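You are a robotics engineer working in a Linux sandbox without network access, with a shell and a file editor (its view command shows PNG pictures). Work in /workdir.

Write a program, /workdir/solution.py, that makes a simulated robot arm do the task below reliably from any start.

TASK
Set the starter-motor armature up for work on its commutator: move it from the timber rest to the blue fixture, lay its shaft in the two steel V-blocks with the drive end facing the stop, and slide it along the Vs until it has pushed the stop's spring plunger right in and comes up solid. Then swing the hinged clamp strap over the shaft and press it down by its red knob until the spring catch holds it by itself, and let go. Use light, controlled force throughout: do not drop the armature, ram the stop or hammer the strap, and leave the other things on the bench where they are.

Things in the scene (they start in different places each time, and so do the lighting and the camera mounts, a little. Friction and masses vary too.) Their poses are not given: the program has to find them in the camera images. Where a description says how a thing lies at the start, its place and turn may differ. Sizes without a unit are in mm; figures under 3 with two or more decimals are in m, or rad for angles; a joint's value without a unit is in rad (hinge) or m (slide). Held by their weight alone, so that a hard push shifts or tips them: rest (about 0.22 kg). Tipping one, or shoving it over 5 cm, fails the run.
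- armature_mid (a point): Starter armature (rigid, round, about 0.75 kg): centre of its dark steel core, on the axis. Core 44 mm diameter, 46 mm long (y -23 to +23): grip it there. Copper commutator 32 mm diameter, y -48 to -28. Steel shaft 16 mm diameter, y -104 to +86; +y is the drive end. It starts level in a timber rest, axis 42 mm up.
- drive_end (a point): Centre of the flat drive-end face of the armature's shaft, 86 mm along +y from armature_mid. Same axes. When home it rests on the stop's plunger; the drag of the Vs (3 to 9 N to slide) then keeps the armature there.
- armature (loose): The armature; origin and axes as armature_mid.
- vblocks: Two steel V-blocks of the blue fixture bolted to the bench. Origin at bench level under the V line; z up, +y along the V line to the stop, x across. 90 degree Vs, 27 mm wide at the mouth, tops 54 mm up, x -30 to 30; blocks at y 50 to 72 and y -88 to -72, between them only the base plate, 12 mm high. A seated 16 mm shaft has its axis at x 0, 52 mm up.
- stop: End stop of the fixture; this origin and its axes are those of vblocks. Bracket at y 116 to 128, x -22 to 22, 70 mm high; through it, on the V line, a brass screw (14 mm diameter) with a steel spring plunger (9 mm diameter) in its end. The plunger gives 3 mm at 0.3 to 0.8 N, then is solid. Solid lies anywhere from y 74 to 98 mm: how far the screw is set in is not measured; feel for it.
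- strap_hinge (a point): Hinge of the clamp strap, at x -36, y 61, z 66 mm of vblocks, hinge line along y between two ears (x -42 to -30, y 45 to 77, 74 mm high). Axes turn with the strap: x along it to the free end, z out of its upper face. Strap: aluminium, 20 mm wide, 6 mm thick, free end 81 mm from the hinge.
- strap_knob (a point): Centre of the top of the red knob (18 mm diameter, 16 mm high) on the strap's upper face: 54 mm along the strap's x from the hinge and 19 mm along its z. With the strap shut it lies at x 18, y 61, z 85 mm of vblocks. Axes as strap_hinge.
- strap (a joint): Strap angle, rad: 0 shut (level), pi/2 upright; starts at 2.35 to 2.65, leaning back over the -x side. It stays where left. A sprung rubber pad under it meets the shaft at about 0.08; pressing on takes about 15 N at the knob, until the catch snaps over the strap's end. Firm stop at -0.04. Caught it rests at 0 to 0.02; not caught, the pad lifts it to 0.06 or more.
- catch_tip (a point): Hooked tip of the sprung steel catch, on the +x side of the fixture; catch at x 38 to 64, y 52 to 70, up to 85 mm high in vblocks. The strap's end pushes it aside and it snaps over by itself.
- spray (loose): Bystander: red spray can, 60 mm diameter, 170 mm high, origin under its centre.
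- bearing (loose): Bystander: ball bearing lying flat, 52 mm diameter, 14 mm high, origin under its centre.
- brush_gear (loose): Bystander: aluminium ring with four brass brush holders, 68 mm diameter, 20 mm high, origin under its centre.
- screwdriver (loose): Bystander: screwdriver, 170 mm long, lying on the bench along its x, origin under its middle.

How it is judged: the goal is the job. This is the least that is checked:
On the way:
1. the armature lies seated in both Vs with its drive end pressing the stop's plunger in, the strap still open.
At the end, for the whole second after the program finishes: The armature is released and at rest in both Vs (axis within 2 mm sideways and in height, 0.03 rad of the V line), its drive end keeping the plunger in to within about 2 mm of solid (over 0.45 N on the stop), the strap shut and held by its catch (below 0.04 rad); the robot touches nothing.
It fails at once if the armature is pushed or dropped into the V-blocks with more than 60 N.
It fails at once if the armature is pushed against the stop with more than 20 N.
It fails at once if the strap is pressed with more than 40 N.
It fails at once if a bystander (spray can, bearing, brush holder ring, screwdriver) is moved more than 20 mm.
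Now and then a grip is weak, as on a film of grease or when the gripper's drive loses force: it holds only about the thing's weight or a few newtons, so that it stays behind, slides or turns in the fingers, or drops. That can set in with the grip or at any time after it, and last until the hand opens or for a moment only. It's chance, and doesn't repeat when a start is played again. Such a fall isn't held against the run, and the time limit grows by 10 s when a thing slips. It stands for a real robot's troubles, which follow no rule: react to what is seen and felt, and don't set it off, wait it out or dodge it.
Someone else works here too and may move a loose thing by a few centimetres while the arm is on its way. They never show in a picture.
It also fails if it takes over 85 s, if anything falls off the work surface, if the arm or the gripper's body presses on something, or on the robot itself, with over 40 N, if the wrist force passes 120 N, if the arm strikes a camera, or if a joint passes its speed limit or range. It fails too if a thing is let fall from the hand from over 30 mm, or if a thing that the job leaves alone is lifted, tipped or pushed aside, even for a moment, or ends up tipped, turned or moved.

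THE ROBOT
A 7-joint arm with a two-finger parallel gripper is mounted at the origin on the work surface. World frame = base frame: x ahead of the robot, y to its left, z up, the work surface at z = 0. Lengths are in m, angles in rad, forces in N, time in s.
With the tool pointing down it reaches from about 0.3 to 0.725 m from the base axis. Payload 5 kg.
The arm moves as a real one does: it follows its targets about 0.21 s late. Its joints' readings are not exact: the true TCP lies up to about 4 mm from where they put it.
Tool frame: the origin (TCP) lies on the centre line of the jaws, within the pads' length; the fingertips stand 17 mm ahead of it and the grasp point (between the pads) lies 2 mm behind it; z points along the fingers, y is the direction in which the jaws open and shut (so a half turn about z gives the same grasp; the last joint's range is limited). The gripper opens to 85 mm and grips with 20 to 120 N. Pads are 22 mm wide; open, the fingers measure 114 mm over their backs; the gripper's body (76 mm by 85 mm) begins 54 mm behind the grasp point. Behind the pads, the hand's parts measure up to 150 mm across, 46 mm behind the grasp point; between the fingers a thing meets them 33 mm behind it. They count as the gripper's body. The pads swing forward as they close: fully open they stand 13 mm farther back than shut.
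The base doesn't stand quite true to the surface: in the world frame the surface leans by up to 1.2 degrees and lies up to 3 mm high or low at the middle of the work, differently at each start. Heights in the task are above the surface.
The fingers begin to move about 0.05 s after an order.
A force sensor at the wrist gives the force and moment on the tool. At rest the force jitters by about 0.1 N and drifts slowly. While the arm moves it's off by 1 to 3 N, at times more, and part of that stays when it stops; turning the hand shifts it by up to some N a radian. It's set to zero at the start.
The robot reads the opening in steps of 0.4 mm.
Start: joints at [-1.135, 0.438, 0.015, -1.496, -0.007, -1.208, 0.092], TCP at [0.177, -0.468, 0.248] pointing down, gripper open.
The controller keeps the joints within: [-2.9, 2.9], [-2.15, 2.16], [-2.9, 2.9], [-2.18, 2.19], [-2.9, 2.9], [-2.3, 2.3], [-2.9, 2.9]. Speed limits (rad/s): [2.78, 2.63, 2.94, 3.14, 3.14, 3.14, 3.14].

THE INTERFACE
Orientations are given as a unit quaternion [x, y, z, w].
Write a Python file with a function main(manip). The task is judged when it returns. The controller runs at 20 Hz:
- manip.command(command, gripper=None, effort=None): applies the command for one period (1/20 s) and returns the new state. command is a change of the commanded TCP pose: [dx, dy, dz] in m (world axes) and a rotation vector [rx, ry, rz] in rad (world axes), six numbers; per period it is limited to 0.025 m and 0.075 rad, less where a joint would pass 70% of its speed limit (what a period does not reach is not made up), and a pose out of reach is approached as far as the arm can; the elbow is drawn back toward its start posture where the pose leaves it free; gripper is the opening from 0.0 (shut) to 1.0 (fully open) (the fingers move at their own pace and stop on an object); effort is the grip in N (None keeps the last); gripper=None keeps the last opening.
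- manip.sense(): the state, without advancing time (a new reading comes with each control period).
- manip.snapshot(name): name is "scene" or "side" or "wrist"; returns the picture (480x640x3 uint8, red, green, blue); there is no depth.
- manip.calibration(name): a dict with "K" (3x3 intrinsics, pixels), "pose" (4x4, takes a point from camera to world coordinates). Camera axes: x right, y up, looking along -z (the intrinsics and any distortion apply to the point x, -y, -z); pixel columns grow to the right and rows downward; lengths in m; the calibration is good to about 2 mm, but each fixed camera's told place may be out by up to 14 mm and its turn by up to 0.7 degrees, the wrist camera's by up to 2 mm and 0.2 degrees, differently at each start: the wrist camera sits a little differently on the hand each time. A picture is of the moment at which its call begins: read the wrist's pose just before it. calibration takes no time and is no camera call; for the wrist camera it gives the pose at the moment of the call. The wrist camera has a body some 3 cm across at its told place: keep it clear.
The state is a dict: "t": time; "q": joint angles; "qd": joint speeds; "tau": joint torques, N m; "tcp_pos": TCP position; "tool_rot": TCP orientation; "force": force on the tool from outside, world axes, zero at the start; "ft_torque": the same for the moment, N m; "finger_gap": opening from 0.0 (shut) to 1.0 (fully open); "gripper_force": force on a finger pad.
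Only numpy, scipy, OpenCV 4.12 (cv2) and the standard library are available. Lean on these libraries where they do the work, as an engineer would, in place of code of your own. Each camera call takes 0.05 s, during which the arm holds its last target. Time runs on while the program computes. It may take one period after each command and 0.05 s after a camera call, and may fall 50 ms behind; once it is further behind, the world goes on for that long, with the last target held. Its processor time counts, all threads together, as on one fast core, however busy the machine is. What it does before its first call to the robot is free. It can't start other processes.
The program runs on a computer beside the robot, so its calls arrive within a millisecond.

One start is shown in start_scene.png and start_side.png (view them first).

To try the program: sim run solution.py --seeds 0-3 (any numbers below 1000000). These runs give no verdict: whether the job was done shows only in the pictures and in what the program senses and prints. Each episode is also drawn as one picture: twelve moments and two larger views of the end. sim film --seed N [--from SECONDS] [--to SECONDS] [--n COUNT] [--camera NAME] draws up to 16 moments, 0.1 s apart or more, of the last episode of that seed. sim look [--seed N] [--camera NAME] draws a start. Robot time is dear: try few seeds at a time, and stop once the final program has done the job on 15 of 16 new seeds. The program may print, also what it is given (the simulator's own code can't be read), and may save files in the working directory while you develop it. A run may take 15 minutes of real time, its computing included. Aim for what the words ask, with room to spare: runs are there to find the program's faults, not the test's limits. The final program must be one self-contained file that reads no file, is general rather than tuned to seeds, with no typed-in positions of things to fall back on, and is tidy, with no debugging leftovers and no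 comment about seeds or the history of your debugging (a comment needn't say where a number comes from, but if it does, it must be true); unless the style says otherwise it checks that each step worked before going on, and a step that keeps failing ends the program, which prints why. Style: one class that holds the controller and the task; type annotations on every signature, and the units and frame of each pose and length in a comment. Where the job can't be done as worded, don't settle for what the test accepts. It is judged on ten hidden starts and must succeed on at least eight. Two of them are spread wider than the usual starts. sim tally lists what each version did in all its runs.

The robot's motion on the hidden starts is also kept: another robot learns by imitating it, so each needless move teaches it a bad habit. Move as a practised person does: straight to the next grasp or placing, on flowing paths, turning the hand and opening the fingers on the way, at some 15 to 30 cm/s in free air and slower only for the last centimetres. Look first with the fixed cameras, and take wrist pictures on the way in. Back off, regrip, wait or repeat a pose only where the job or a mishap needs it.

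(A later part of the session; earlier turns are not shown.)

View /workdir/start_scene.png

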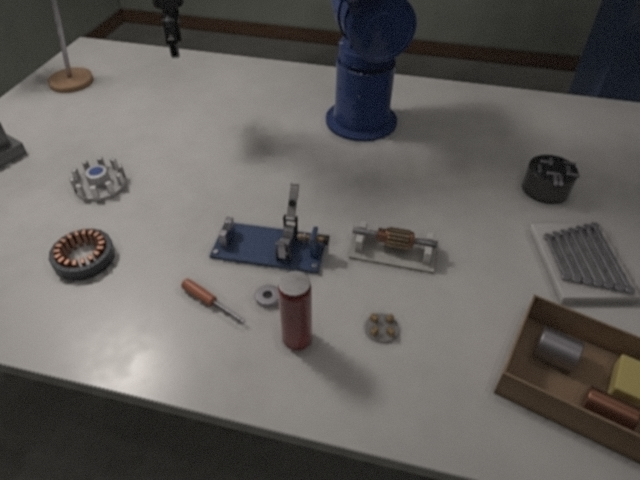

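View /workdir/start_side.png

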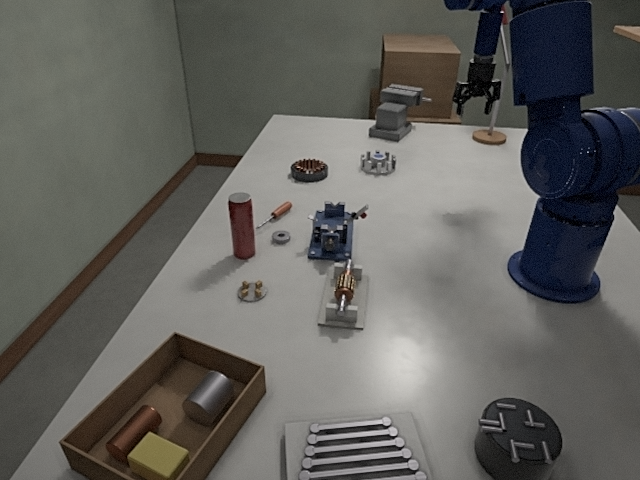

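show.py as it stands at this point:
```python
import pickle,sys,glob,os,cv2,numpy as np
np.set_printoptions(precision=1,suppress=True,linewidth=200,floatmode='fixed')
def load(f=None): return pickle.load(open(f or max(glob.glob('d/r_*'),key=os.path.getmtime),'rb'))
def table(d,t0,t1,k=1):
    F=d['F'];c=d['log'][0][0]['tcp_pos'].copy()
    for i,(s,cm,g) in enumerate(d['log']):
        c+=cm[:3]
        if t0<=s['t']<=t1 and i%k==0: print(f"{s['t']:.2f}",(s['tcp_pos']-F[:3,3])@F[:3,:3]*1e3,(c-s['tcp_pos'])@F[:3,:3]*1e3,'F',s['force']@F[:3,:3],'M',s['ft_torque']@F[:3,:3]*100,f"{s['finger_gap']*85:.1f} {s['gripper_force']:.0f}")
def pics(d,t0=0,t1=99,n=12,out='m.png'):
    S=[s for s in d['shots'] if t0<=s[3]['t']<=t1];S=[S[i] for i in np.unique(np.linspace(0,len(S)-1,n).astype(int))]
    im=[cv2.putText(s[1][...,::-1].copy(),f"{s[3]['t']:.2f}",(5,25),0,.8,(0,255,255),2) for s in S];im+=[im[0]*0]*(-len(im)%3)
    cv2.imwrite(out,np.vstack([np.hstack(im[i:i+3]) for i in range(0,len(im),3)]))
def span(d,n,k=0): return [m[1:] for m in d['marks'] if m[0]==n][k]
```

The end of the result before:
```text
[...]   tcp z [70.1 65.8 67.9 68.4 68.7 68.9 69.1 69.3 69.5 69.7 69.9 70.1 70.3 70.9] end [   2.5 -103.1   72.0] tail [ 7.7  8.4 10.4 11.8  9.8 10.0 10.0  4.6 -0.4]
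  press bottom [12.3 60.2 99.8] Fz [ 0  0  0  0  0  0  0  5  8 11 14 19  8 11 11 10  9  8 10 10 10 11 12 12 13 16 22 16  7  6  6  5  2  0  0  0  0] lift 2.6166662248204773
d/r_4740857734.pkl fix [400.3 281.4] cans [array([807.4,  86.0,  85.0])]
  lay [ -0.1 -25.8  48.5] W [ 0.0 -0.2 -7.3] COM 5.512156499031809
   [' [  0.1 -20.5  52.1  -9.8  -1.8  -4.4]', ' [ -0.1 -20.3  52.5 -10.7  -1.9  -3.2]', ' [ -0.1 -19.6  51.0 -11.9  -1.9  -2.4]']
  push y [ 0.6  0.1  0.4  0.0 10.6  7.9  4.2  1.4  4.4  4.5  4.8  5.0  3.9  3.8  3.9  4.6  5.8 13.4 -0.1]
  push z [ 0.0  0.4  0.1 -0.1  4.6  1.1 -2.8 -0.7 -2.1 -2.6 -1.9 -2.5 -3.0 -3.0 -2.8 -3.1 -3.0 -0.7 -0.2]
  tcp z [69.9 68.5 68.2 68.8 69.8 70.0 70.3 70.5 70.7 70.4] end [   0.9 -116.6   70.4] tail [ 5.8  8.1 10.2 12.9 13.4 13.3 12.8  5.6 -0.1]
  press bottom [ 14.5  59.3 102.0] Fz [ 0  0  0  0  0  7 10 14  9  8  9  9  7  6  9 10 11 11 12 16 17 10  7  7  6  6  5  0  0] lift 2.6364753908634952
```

```bash
cd /workdir; cat out.txt | tail -6; python3 -c "
from show import *
d=load('d/r_4715712273.pkl');a,b=span(d,'push_home');table(d,a-.5,a+1.6)
d=load('d/r_4740857734.pkl');a,b=span(d,'push_home');print();table(d,a,a+1.5)
d=load('d/r_4710512317.pkl');a,b=span(d,'grip');print();table(d,a-.4,b+.6);print('\n'.join(d['tr'][:8]))"; sim film --seed 8 --from 2 --to 16.4 --n 16 --camera side
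```

```text
seed 4 drawn, picture: /workdir/pics/film_28_4.png
seed 5 drawn, picture: /workdir/pics/film_28_5.png
seed 6 drawn, picture: /workdir/pics/film_28_6.png
seed 7 drawn, picture: /workdir/pics/film_28_7.png
seed 8 drawn, picture: /workdir/pics/film_28_8.png
6 run
10.63 [   2.6 -131.8  108.6] [ -1.6 -16.5 -14.2] F [-0.7 -1.2 -0.1] M [-4.8  0.3 -0.8] 0.0 0
10.73 [   2.3 -142.8  103.7] [ -1.2  -6.0 -22.6] F [ 0.2 -1.3 -0.2] M [-5.3 -0.9 -0.5] 0.0 0
10.78 [   0.9 -145.1   99.9] [  0.2  -3.2 -23.7] F [ 0.1 -0.7 -0.1] M [-1.9 -3.0 -0.3] 0.0 0
10.83 [  -0.6 -146.1   95.1] [  1.8  -1.3 -22.4] F [-1.0 -0.0 -0.2] M [-0.2  9.0 -1.5] 0.0 0
10.88 [   0.8 -146.6   90.0] [  0.4   0.5 -19.5] F [-0.8 -0.2  0.2] M [0.9 0.4 0.8] 0.0 0
10.93 [   2.6 -146.9   85.1] [ -1.4   2.2 -15.9] F [0.4 0.3 0.0] M [-1.2 -3.7 -0.6] 0.0 0
11.03 [   2.2 -146.2   76.2] [-1.0  4.3 -8.3] F [0.1 0.6 0.2] M [ 0.8 -1.6 -0.4] 0.0 0
11.08 [   1.3 -145.7   73.0] [-0.1  4.6 -5.4] F [-0.4  0.6  0.1] M [ 0.7 -0.9  1.3] 0.0 0
11.13 [   0.9 -145.1   71.1] [ 0.3  4.3 -3.6] F [-0.4  0.4  0.1] M [-0.7  0.3 -0.6] 0.0 0
11.18 [   1.0 -144.1   70.1] [ 0.2  3.7 -2.6] F [-0.3 -0.2 -0.1] M [0.2 0.4 0.0] 0.0 0
11.23 [   1.3 -142.8   69.5] [-0.1  2.9 -1.9] F [-0.4  0.2  0.2] M [1.5 0.3 1.3] 0.0 0
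11.28 [   1.8 -141.5   69.1] [-0.5  1.9 -1.5] F [-0.3  0.1  0.0] M [0.6 0.5 0.4] 0.0 0
11.33 [   2.1 -140.3   68.7] [-0.9  1.1 -1.1] F [-0.4  0.1 -0.3] M [ 0.8 -0.1 -0.4] 0.0 0
11.38 [   2.3 -139.3   68.4] [-1.0  0.5 -0.8] F [-0.8  0.5 -0.0] M [ 0.7  0.7 -0.5] 0.0 0
11.43 [   2.3 -138.5   68.1] [-1.1  0.1 -0.5] F [-0.3  0.4 -0.1] M [ 2.7 -0.4  3.3] 0.0 0
11.48 [   2.3 -137.9   67.8] [-1.0 -0.1 -0.2] F [ 0.1  0.5 -0.2] M [ 1.6  0.2 -1.5] 0.0 0
11.53 [   2.3 -137.6   67.7] [-1.0  0.0  0.0] F [ 0.1 -1.9  1.6] M [-41.6  -7.6  -0.1] 0.0 1
11.58 [   2.0 -137.7   67.5] [-0.8  0.5  0.3] F [-0.1  0.1 -0.2] M [0.7 0.5 1.1] 0.0 0
11.63 [   1.6 -137.7   67.4] [-0.3  1.0  0.5] F [-0.2  0.0 -0.2] M [1.1 1.1 0.8] 0.0 0
11.68 [   1.2 -137.7   67.2] [0.0 1.3 0.7] F [-0.1  0.2 -0.0] M [ 0.4  0.4 -0.7] 0.0 0
11.73 [   1.0 -137.6   67.0] [0.2 1.6 0.9] F [ 0.5 -1.5  1.2] M [-33.9 -12.2  -2.1] 0.0 1
11.78 [   1.0 -137.5   67.0] [0.2 2.0 1.0] F [ 0.2 -4.7  3.6] M [-87.8  -6.6  -2.3] 0.0 2
11.83 [   1.0 -137.5   66.9] [0.2 2.4 1.2] F [ 0.6 -5.2  4.3] M [-96.3 -12.8  -3.3] 0.0 3
11.88 [   1.0 -137.5   66.9] [0.2 2.7 1.4] F [ 0.7 -7.4  6.3] M [-137.2  -22.1   -2.6] 0.0 4
11.93 [   0.9 -137.5   66.8] [ 0.3 -3.3  1.4] F [ 1.5 -6.7  5.4] M [-122.6  -33.4   -3.1] 0.0 3
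11.98 [   0.9 -137.5   66.8] [ 0.3 -4.8  1.5] F [ 1.5 -5.4  4.1] M [-100.3  -32.7   -1.4] 0.0 3
12.03 [   0.9 -137.5   66.8] [ 0.3 -6.3  1.5] F [ 1.5 -4.4  3.3] M [-82.2 -27.3  -3.4] 0.0 2
12.08 [   0.9 -137.6   66.8] [ 0.3 -7.7  1.5] F [ 1.2 -2.4  2.0] M [-50.8 -22.3  -1.8] 0.0 1
12.13 [   0.7 -138.0   66.7] [ 0.5 -8.8  1.5] F [ 0.1  0.7 -0.1] M [ 4.1 -0.2 -0.2] 0.0 0
12.18 [   0.5 -139.2   66.8] [ 0.7 -7.5  1.4] F [-0.5  0.9 -0.0] M [2.9 1.8 1.0] 0.0 0
12.23 [   0.9 -141.6   67.5] [ 0.4 -5.2  0.8] F [-0.4  0.9 -0.7] M [ 3.9  3.1 -0.7] 0.0 0
12.28 [   1.3 -144.4   68.5] [-0.0 -2.4 -0.3] F [-0.3  0.3 -0.1] M [ 2.3 -1.0 -1.5] 0.0 0
12.33 [   1.2 -146.7   69.4] [ 0.1  0.3 -1.1] F [-0.3  0.3  0.5] M [-0.5 -0.4 -1.2] 0.0 0
12.38 [   1.1 -148.3   70.0] [ 0.1  2.4 -1.7] F [-0.0 -0.4  0.7] M [-1.0  1.0 -0.9] 0.0 0
12.43 [   1.1 -148.9   70.2] [ 0.1  3.3 -1.8] F [-0.3 -0.0  0.1] M [-0.8 -0.1 -0.1] 0.0 0
12.48 [   1.2 -148.5   70.1] [ 0.1  3.3 -1.7] F [-0.4  0.2 -0.1] M [-0.7  0.7  1.0] 0.0 0
12.53 [   1.4 -147.6   70.0] [-0.2  2.8 -1.6] F [ 0.0  0.2 -0.1] M [ 3.3 -0.0 -0.9] 0.0 0
12.58 [   1.6 -146.9   69.9] [-0.4  2.6 -1.5] F [-0.1  0.6 -0.1] M [ 1.8 -0.9  1.5] 0.0 0
12.63 [   1.8 -146.6   69.8] [-0.5  2.6 -1.4] F [-0.2  0.5  0.0] M [ 1.0 -0.3 -0.8] 0.0 0
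12.68 [   1.8 -146.5   69.8] [-0.6  2.9 -1.3] F [-0.1  0.4 -0.1] M [ 1.6 -0.6 -0.1] 0.0 0
12.73 [   1.8 -146.5   69.8] [-0.6  3.3 -1.3] F [-0.2  0.3 -0.0] M [2.3 0.6 0.2] 0.0 0

10.33 [   1.8 -148.0   71.3] [-0.5  7.7 -3.4] F [-0.1 -0.4 -0.6] M [-1.6 -1.8 -1.6] 0.0 0
10.38 [   1.6 -147.1   69.9] [-0.3  7.2 -2.0] F [-0.1 -0.6  0.0] M [-1.9 -0.2 -0.3] 0.0 0
10.43 [   1.4 -146.0   69.2] [-0.1  6.5 -1.3] F [ 0.2 -0.3 -0.0] M [-1.6 -3.4  0.2] 0.0 0
10.48 [   1.0 -144.9   68.9] [ 0.3  5.8 -0.9] F [ 0.2 -0.4 -0.1] M [ 0.8 -0.4  0.3] 0.0 0
10.53 [   0.6 -144.0   68.7] [ 0.7  5.3 -0.8] F [ 0.1 -0.4  0.4] M [-0.2 -1.2 -0.5] 0.0 0
10.58 [   0.1 -143.3   68.6] [ 1.2  5.0 -0.6] F [ 0.0 -0.1  0.4] M [-1.7 -1.3  0.9] 0.0 0
10.63 [  -0.3 -142.5   68.4] [ 1.6  4.6 -0.4] F [-0.5 -0.5  0.4] M [-2.9  1.3 -0.8] 0.0 0
10.68 [  -0.2 -141.4   68.4] [ 1.5  3.9 -0.4] F [-0.6 -0.3  0.4] M [-1.6 -0.3 -1.2] 0.0 0
10.73 [   0.2 -140.2   68.5] [ 1.0  3.1 -0.4] F [-0.2 -0.2  0.0] M [-1.3  2.0  1.1] 0.0 0
10.78 [   0.7 -139.0   68.5] [ 0.6  2.4 -0.4] F [-0.1 -0.4  0.1] M [-1.1  0.3  0.4] 0.0 0
10.83 [   1.0 -138.1   68.5] [ 0.3  1.8 -0.4] F [ 0.0 -0.1  0.5] M [-1.1  1.3  0.5] 0.0 0
10.88 [   1.2 -137.4   68.4] [ 0.1  1.5 -0.3] F [-0.2 -0.2  0.1] M [ 0.3 -0.3  0.9] 0.0 0
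10.93 [   1.3 -136.7   68.4] [ 0.0  1.2 -0.2] F [ 0.1 -0.1 -0.0] M [-1.9  0.2 -0.7] 0.0 0
10.98 [   1.4 -136.0   68.4] [-0.1  0.9 -0.2] F [ 0.3 -0.0 -0.1] M [-1.1 -1.1 -0.8] 0.0 0
11.03 [   1.4 -135.6   68.3] [-0.1  0.9 -0.1] F [ 0.5 -8.2  1.4] M [-149.7   -0.9   -1.1] 0.0 4
11.08 [   1.4 -135.2   68.3] [-0.1  0.9 -0.0] F [ 0.8 -9.2  3.0] M [-167.8  -15.0   -0.9] -0.0 4
11.13 [   1.4 -134.8   68.2] [-0.1  0.9  0.2] F [  0.3 -10.1   4.0] M [-185.6   -7.6   -2.2] -0.0 5
11.18 [   1.4 -134.4   68.2] [-0.2  0.9  0.3] F [ -0.8 -10.6   4.6] M [-191.8   13.9    0.1] 0.0 5
11.23 [   1.5 -133.9   68.2] [-0.2  0.8  0.5] F [ -1.8 -10.6   4.6] M [-192.4   32.0    1.7] 0.0 5
11.28 [   1.5 -133.3   68.2] [-0.3  0.6  0.6] F [ -2.6 -10.2   4.0] M [-184.9   49.1    1.7] 0.0 5
11.33 [   1.6 -132.7   68.3] [-0.4  0.4  0.7] F [-3.2 -9.4  2.8] M [-170.0   61.5    3.4] 0.0 4
11.38 [   1.6 -132.0   68.3] [-0.4  0.1  0.8] F [-3.0 -7.9  1.1] M [-143.1   56.6    0.5] 0.0 4
11.43 [   1.5 -131.3   68.4] [-0.4 -0.2  0.7] F [-1.0 -6.3 -1.4] M [-108.8   19.4   -2.3] -0.0 3
11.48 [   1.6 -130.5   68.6] [-0.5 -0.5  0.6] F [-0.9 -4.9 -2.4] M [-89.9  20.8   1.1] -0.0 2
11.53 [   1.6 -129.8   68.7] [-0.5 -0.8  0.5] F [-0.5 -4.3 -2.8] M [-79.2   7.7   1.0] -0.0 2
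11.58 [   1.4 -129.4   68.8] [-0.3 -0.9  0.4] F [ 0.2 -4.2 -2.8] M [-76.7   3.2  -1.7] -0.0 2
11.63 [   1.2 -128.9   69.0] [-0.1 -1.0  0.3] F [ 1.0 -4.6 -2.3] M [-85.4 -18.0  -2.1] 0.0 2
11.68 [   1.1 -128.6   69.1] [ 0.0 -0.9  0.2] F [ 1.0 -4.2 -2.3] M [-79.2 -14.8  -2.0] 0.0 2
11.73 [   1.1 -128.6   69.2] [ 0.0 -0.5  0.1] F [ 0.4 -3.1 -1.8] M [-53.2  -4.5   0.5] 0.0 1
11.78 [   1.2 -128.6   69.4] [-0.1 -0.1 -0.1] F [-0.3 -1.4 -0.7] M [-20.0   8.1  -0.6] 0.0 0
11.83 [   1.4 -128.6   69.6] [-0.3  0.3 -0.3] F [-0.1 -1.3 -0.7] M [-20.1   7.4  -1.6] -0.0 0

2.77 [-137.2 -400.4   71.6] [  0.7   5.8 -26.3] F [ 0.2 -0.5 -0.7] M [-0.9  0.4 -0.6] 67.9 0
2.87 [-137.4 -399.5   59.5] [  0.9   4.9 -18.5] F [ 0.2 -0.5 -0.7] M [-1.7  0.6  0.0] 67.9 0
2.92 [-137.2 -398.9   55.0] [  0.8   4.2 -15.5] F [-0.2 -0.2 -0.7] M [ 0.3 -0.3  2.3] 67.9 0
2.97 [-136.8 -398.0   51.2] [  0.4   3.3 -11.9] F [ 0.4 -0.6 -0.7] M [ 1.2 -1.9  1.4] 67.9 0
3.02 [-136.4 -397.2   48.0] [ 0.0  2.5 -8.6] F [-0.0 -0.4 -0.4] M [-0.0 -0.4 -0.4] 67.9 0
3.07 [-136.4 -396.4   45.4] [-0.0  1.7 -6.1] F [-0.3 -0.5  0.0] M [ 1.0  0.7 -0.5] 67.9 0
3.12 [-136.4 -396.0   43.6] [-0.0  1.3 -4.3] F [-0.4  0.1 -0.4] M [-0.8  0.1 -0.1] 67.9 0
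3.17 [-136.3 -395.7   42.4] [-0.1  1.0 -3.1] F [-0.1 -0.1 -0.3] M [-0.8  0.1 -1.2] 67.9 0
3.22 [-136.2 -395.5   41.7] [-0.2  0.8 -2.4] F [ 0.1 -0.5  0.0] M [ 0.3 -0.1  0.2] 67.9 0
3.27 [-136.0 -395.2   41.3] [-0.4  0.5 -1.9] F [ 0.1 -0.3 -0.2] M [-0.1 -1.1  0.5] 62.0 0
3.32 [-135.9 -394.9   41.0] [-0.5  0.2 -1.7] F [ 0.2 -0.4 -0.1] M [-2.2 -0.6 -0.2] 55.0 0
3.37 [-135.8 -394.6   40.8] [-0.6 -0.1 -1.4] F [-0.2 -0.4 -0.3] M [ 0.9 -1.2 -0.1] 48.0 0
3.42 [-135.9 -394.3   40.5] [-0.5 -0.4 -1.2] F [-2.5 -0.1  0.9] M [ 1.2 42.2  2.3] 45.6 1
3.47 [-136.1 -394.0   40.2] [-0.3 -0.7 -0.9] F [-5.2 -0.2  3.0] M [ 0.6 91.6  3.0] 44.1 2
3.52 [-136.2 -393.9   40.1] [-0.2 -0.8 -0.8] F [-9.1 -2.3 23.7] M [-40.1 163.9   0.2] 42.9 27
3.57 [-136.2 -393.9   40.1] [-0.2 -0.8 -0.8] F [-10.8  -4.4  29.3] M [-78.1 194.1  -5.1] 42.9 41
3.67 [-136.2 -393.8   40.2] [-0.2 -0.8  0.9] F [-11.6  -7.0  29.1] M [-122.0  205.6  -14.5] 42.9 41
3.72 [-136.2 -393.8   40.2] [-0.2 -0.9  3.6] F [-12.0  -8.5  28.8] M [-147.6  213.5  -16.8] 42.9 42
3.77 [-136.1 -393.8   40.2] [-0.2 -0.8  7.1] F [-12.5 -10.6  28.5] M [-186.2  223.9  -19.0] 42.9 42
3.82 [-136.2 -393.8   40.2] [-0.1 -0.8 11.6] F [-9.8 -9.3 25.5] M [-162.5  177.3  -15.4] 42.9 42
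3.87 [-136.3 -393.8   40.3] [ 0.1 -0.8 17.3] F [ -0.2 -12.1   7.8] M [-209.3   -2.6   -8.8] 42.5 44
3.97 [-138.9 -391.2   42.9] [ 2.9 -3.2 31.3] F [ 0.4 -0.5 -8.5] M [ 1.0 -7.7 -1.2] 42.5 47
4.02 [-140.6 -390.0   46.6] [ 4.7 -4.2 38.6] F [  0.0  -0.2 -10.0] M [11.3  2.8  0.7] 42.5 47
4.07 [-141.1 -389.8   53.0] [ 5.4 -4.2 43.4] F [-0.4 -0.2 -9.6] M [7.2 5.8 0.4] 42.5 47
4.12 [-140.1 -390.2   61.7] [ 4.9 -2.7 43.6] F [ 0.5 -0.6 -8.9] M [ 0.3 -3.1 -0.5] 42.5 47
4.17 [-138.8 -390.7   71.8] [ 4.3 -0.5 39.9] F [ 0.5 -0.3 -8.6] M [-1.2 -4.2  0.1] 42.5 47
1.87 arm [ 432.5 -160.7   41.1    0.0    0.0 -357.1] rel [-136.8 -393.4   41.1    0.0    0.0 -357.1]
2.17 arm [ 433.0 -159.2   38.7    0.0    0.0 -363.8] rel [-136.3 -391.9   38.7    0.0    0.0 -363.8]
2.47 arm [ 434.0 -157.2   34.5    0.0    0.0 -366.0] rel [-135.3 -389.8   34.5    0.0    0.0 -366.0]
2.77 arm [ 434.0 -157.5   33.9    0.0    0.0 -365.9] rel [-135.2 -390.1   33.9    0.0    0.0 -365.9]
3.87 follow 0.99 [ 0.0  0.0 -0.0  0.0  0.0  0.0]
4.17 follow 0.98 [ 0.0  0.0  0.0  0.0 -0.0 -0.0]
4.47 follow 0.96 [ 0.0  0.0 -0.0 -0.0 -0.0 -0.0]
4.77 follow 0.97 [ 0.0  0.0  0.0 -0.0 -0.0 -0.0]
picture: /workdir/pics/part_1_8.png
```

View /workdir/pics/part_1_8.png

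View /workdir/pics/film_28_8.png

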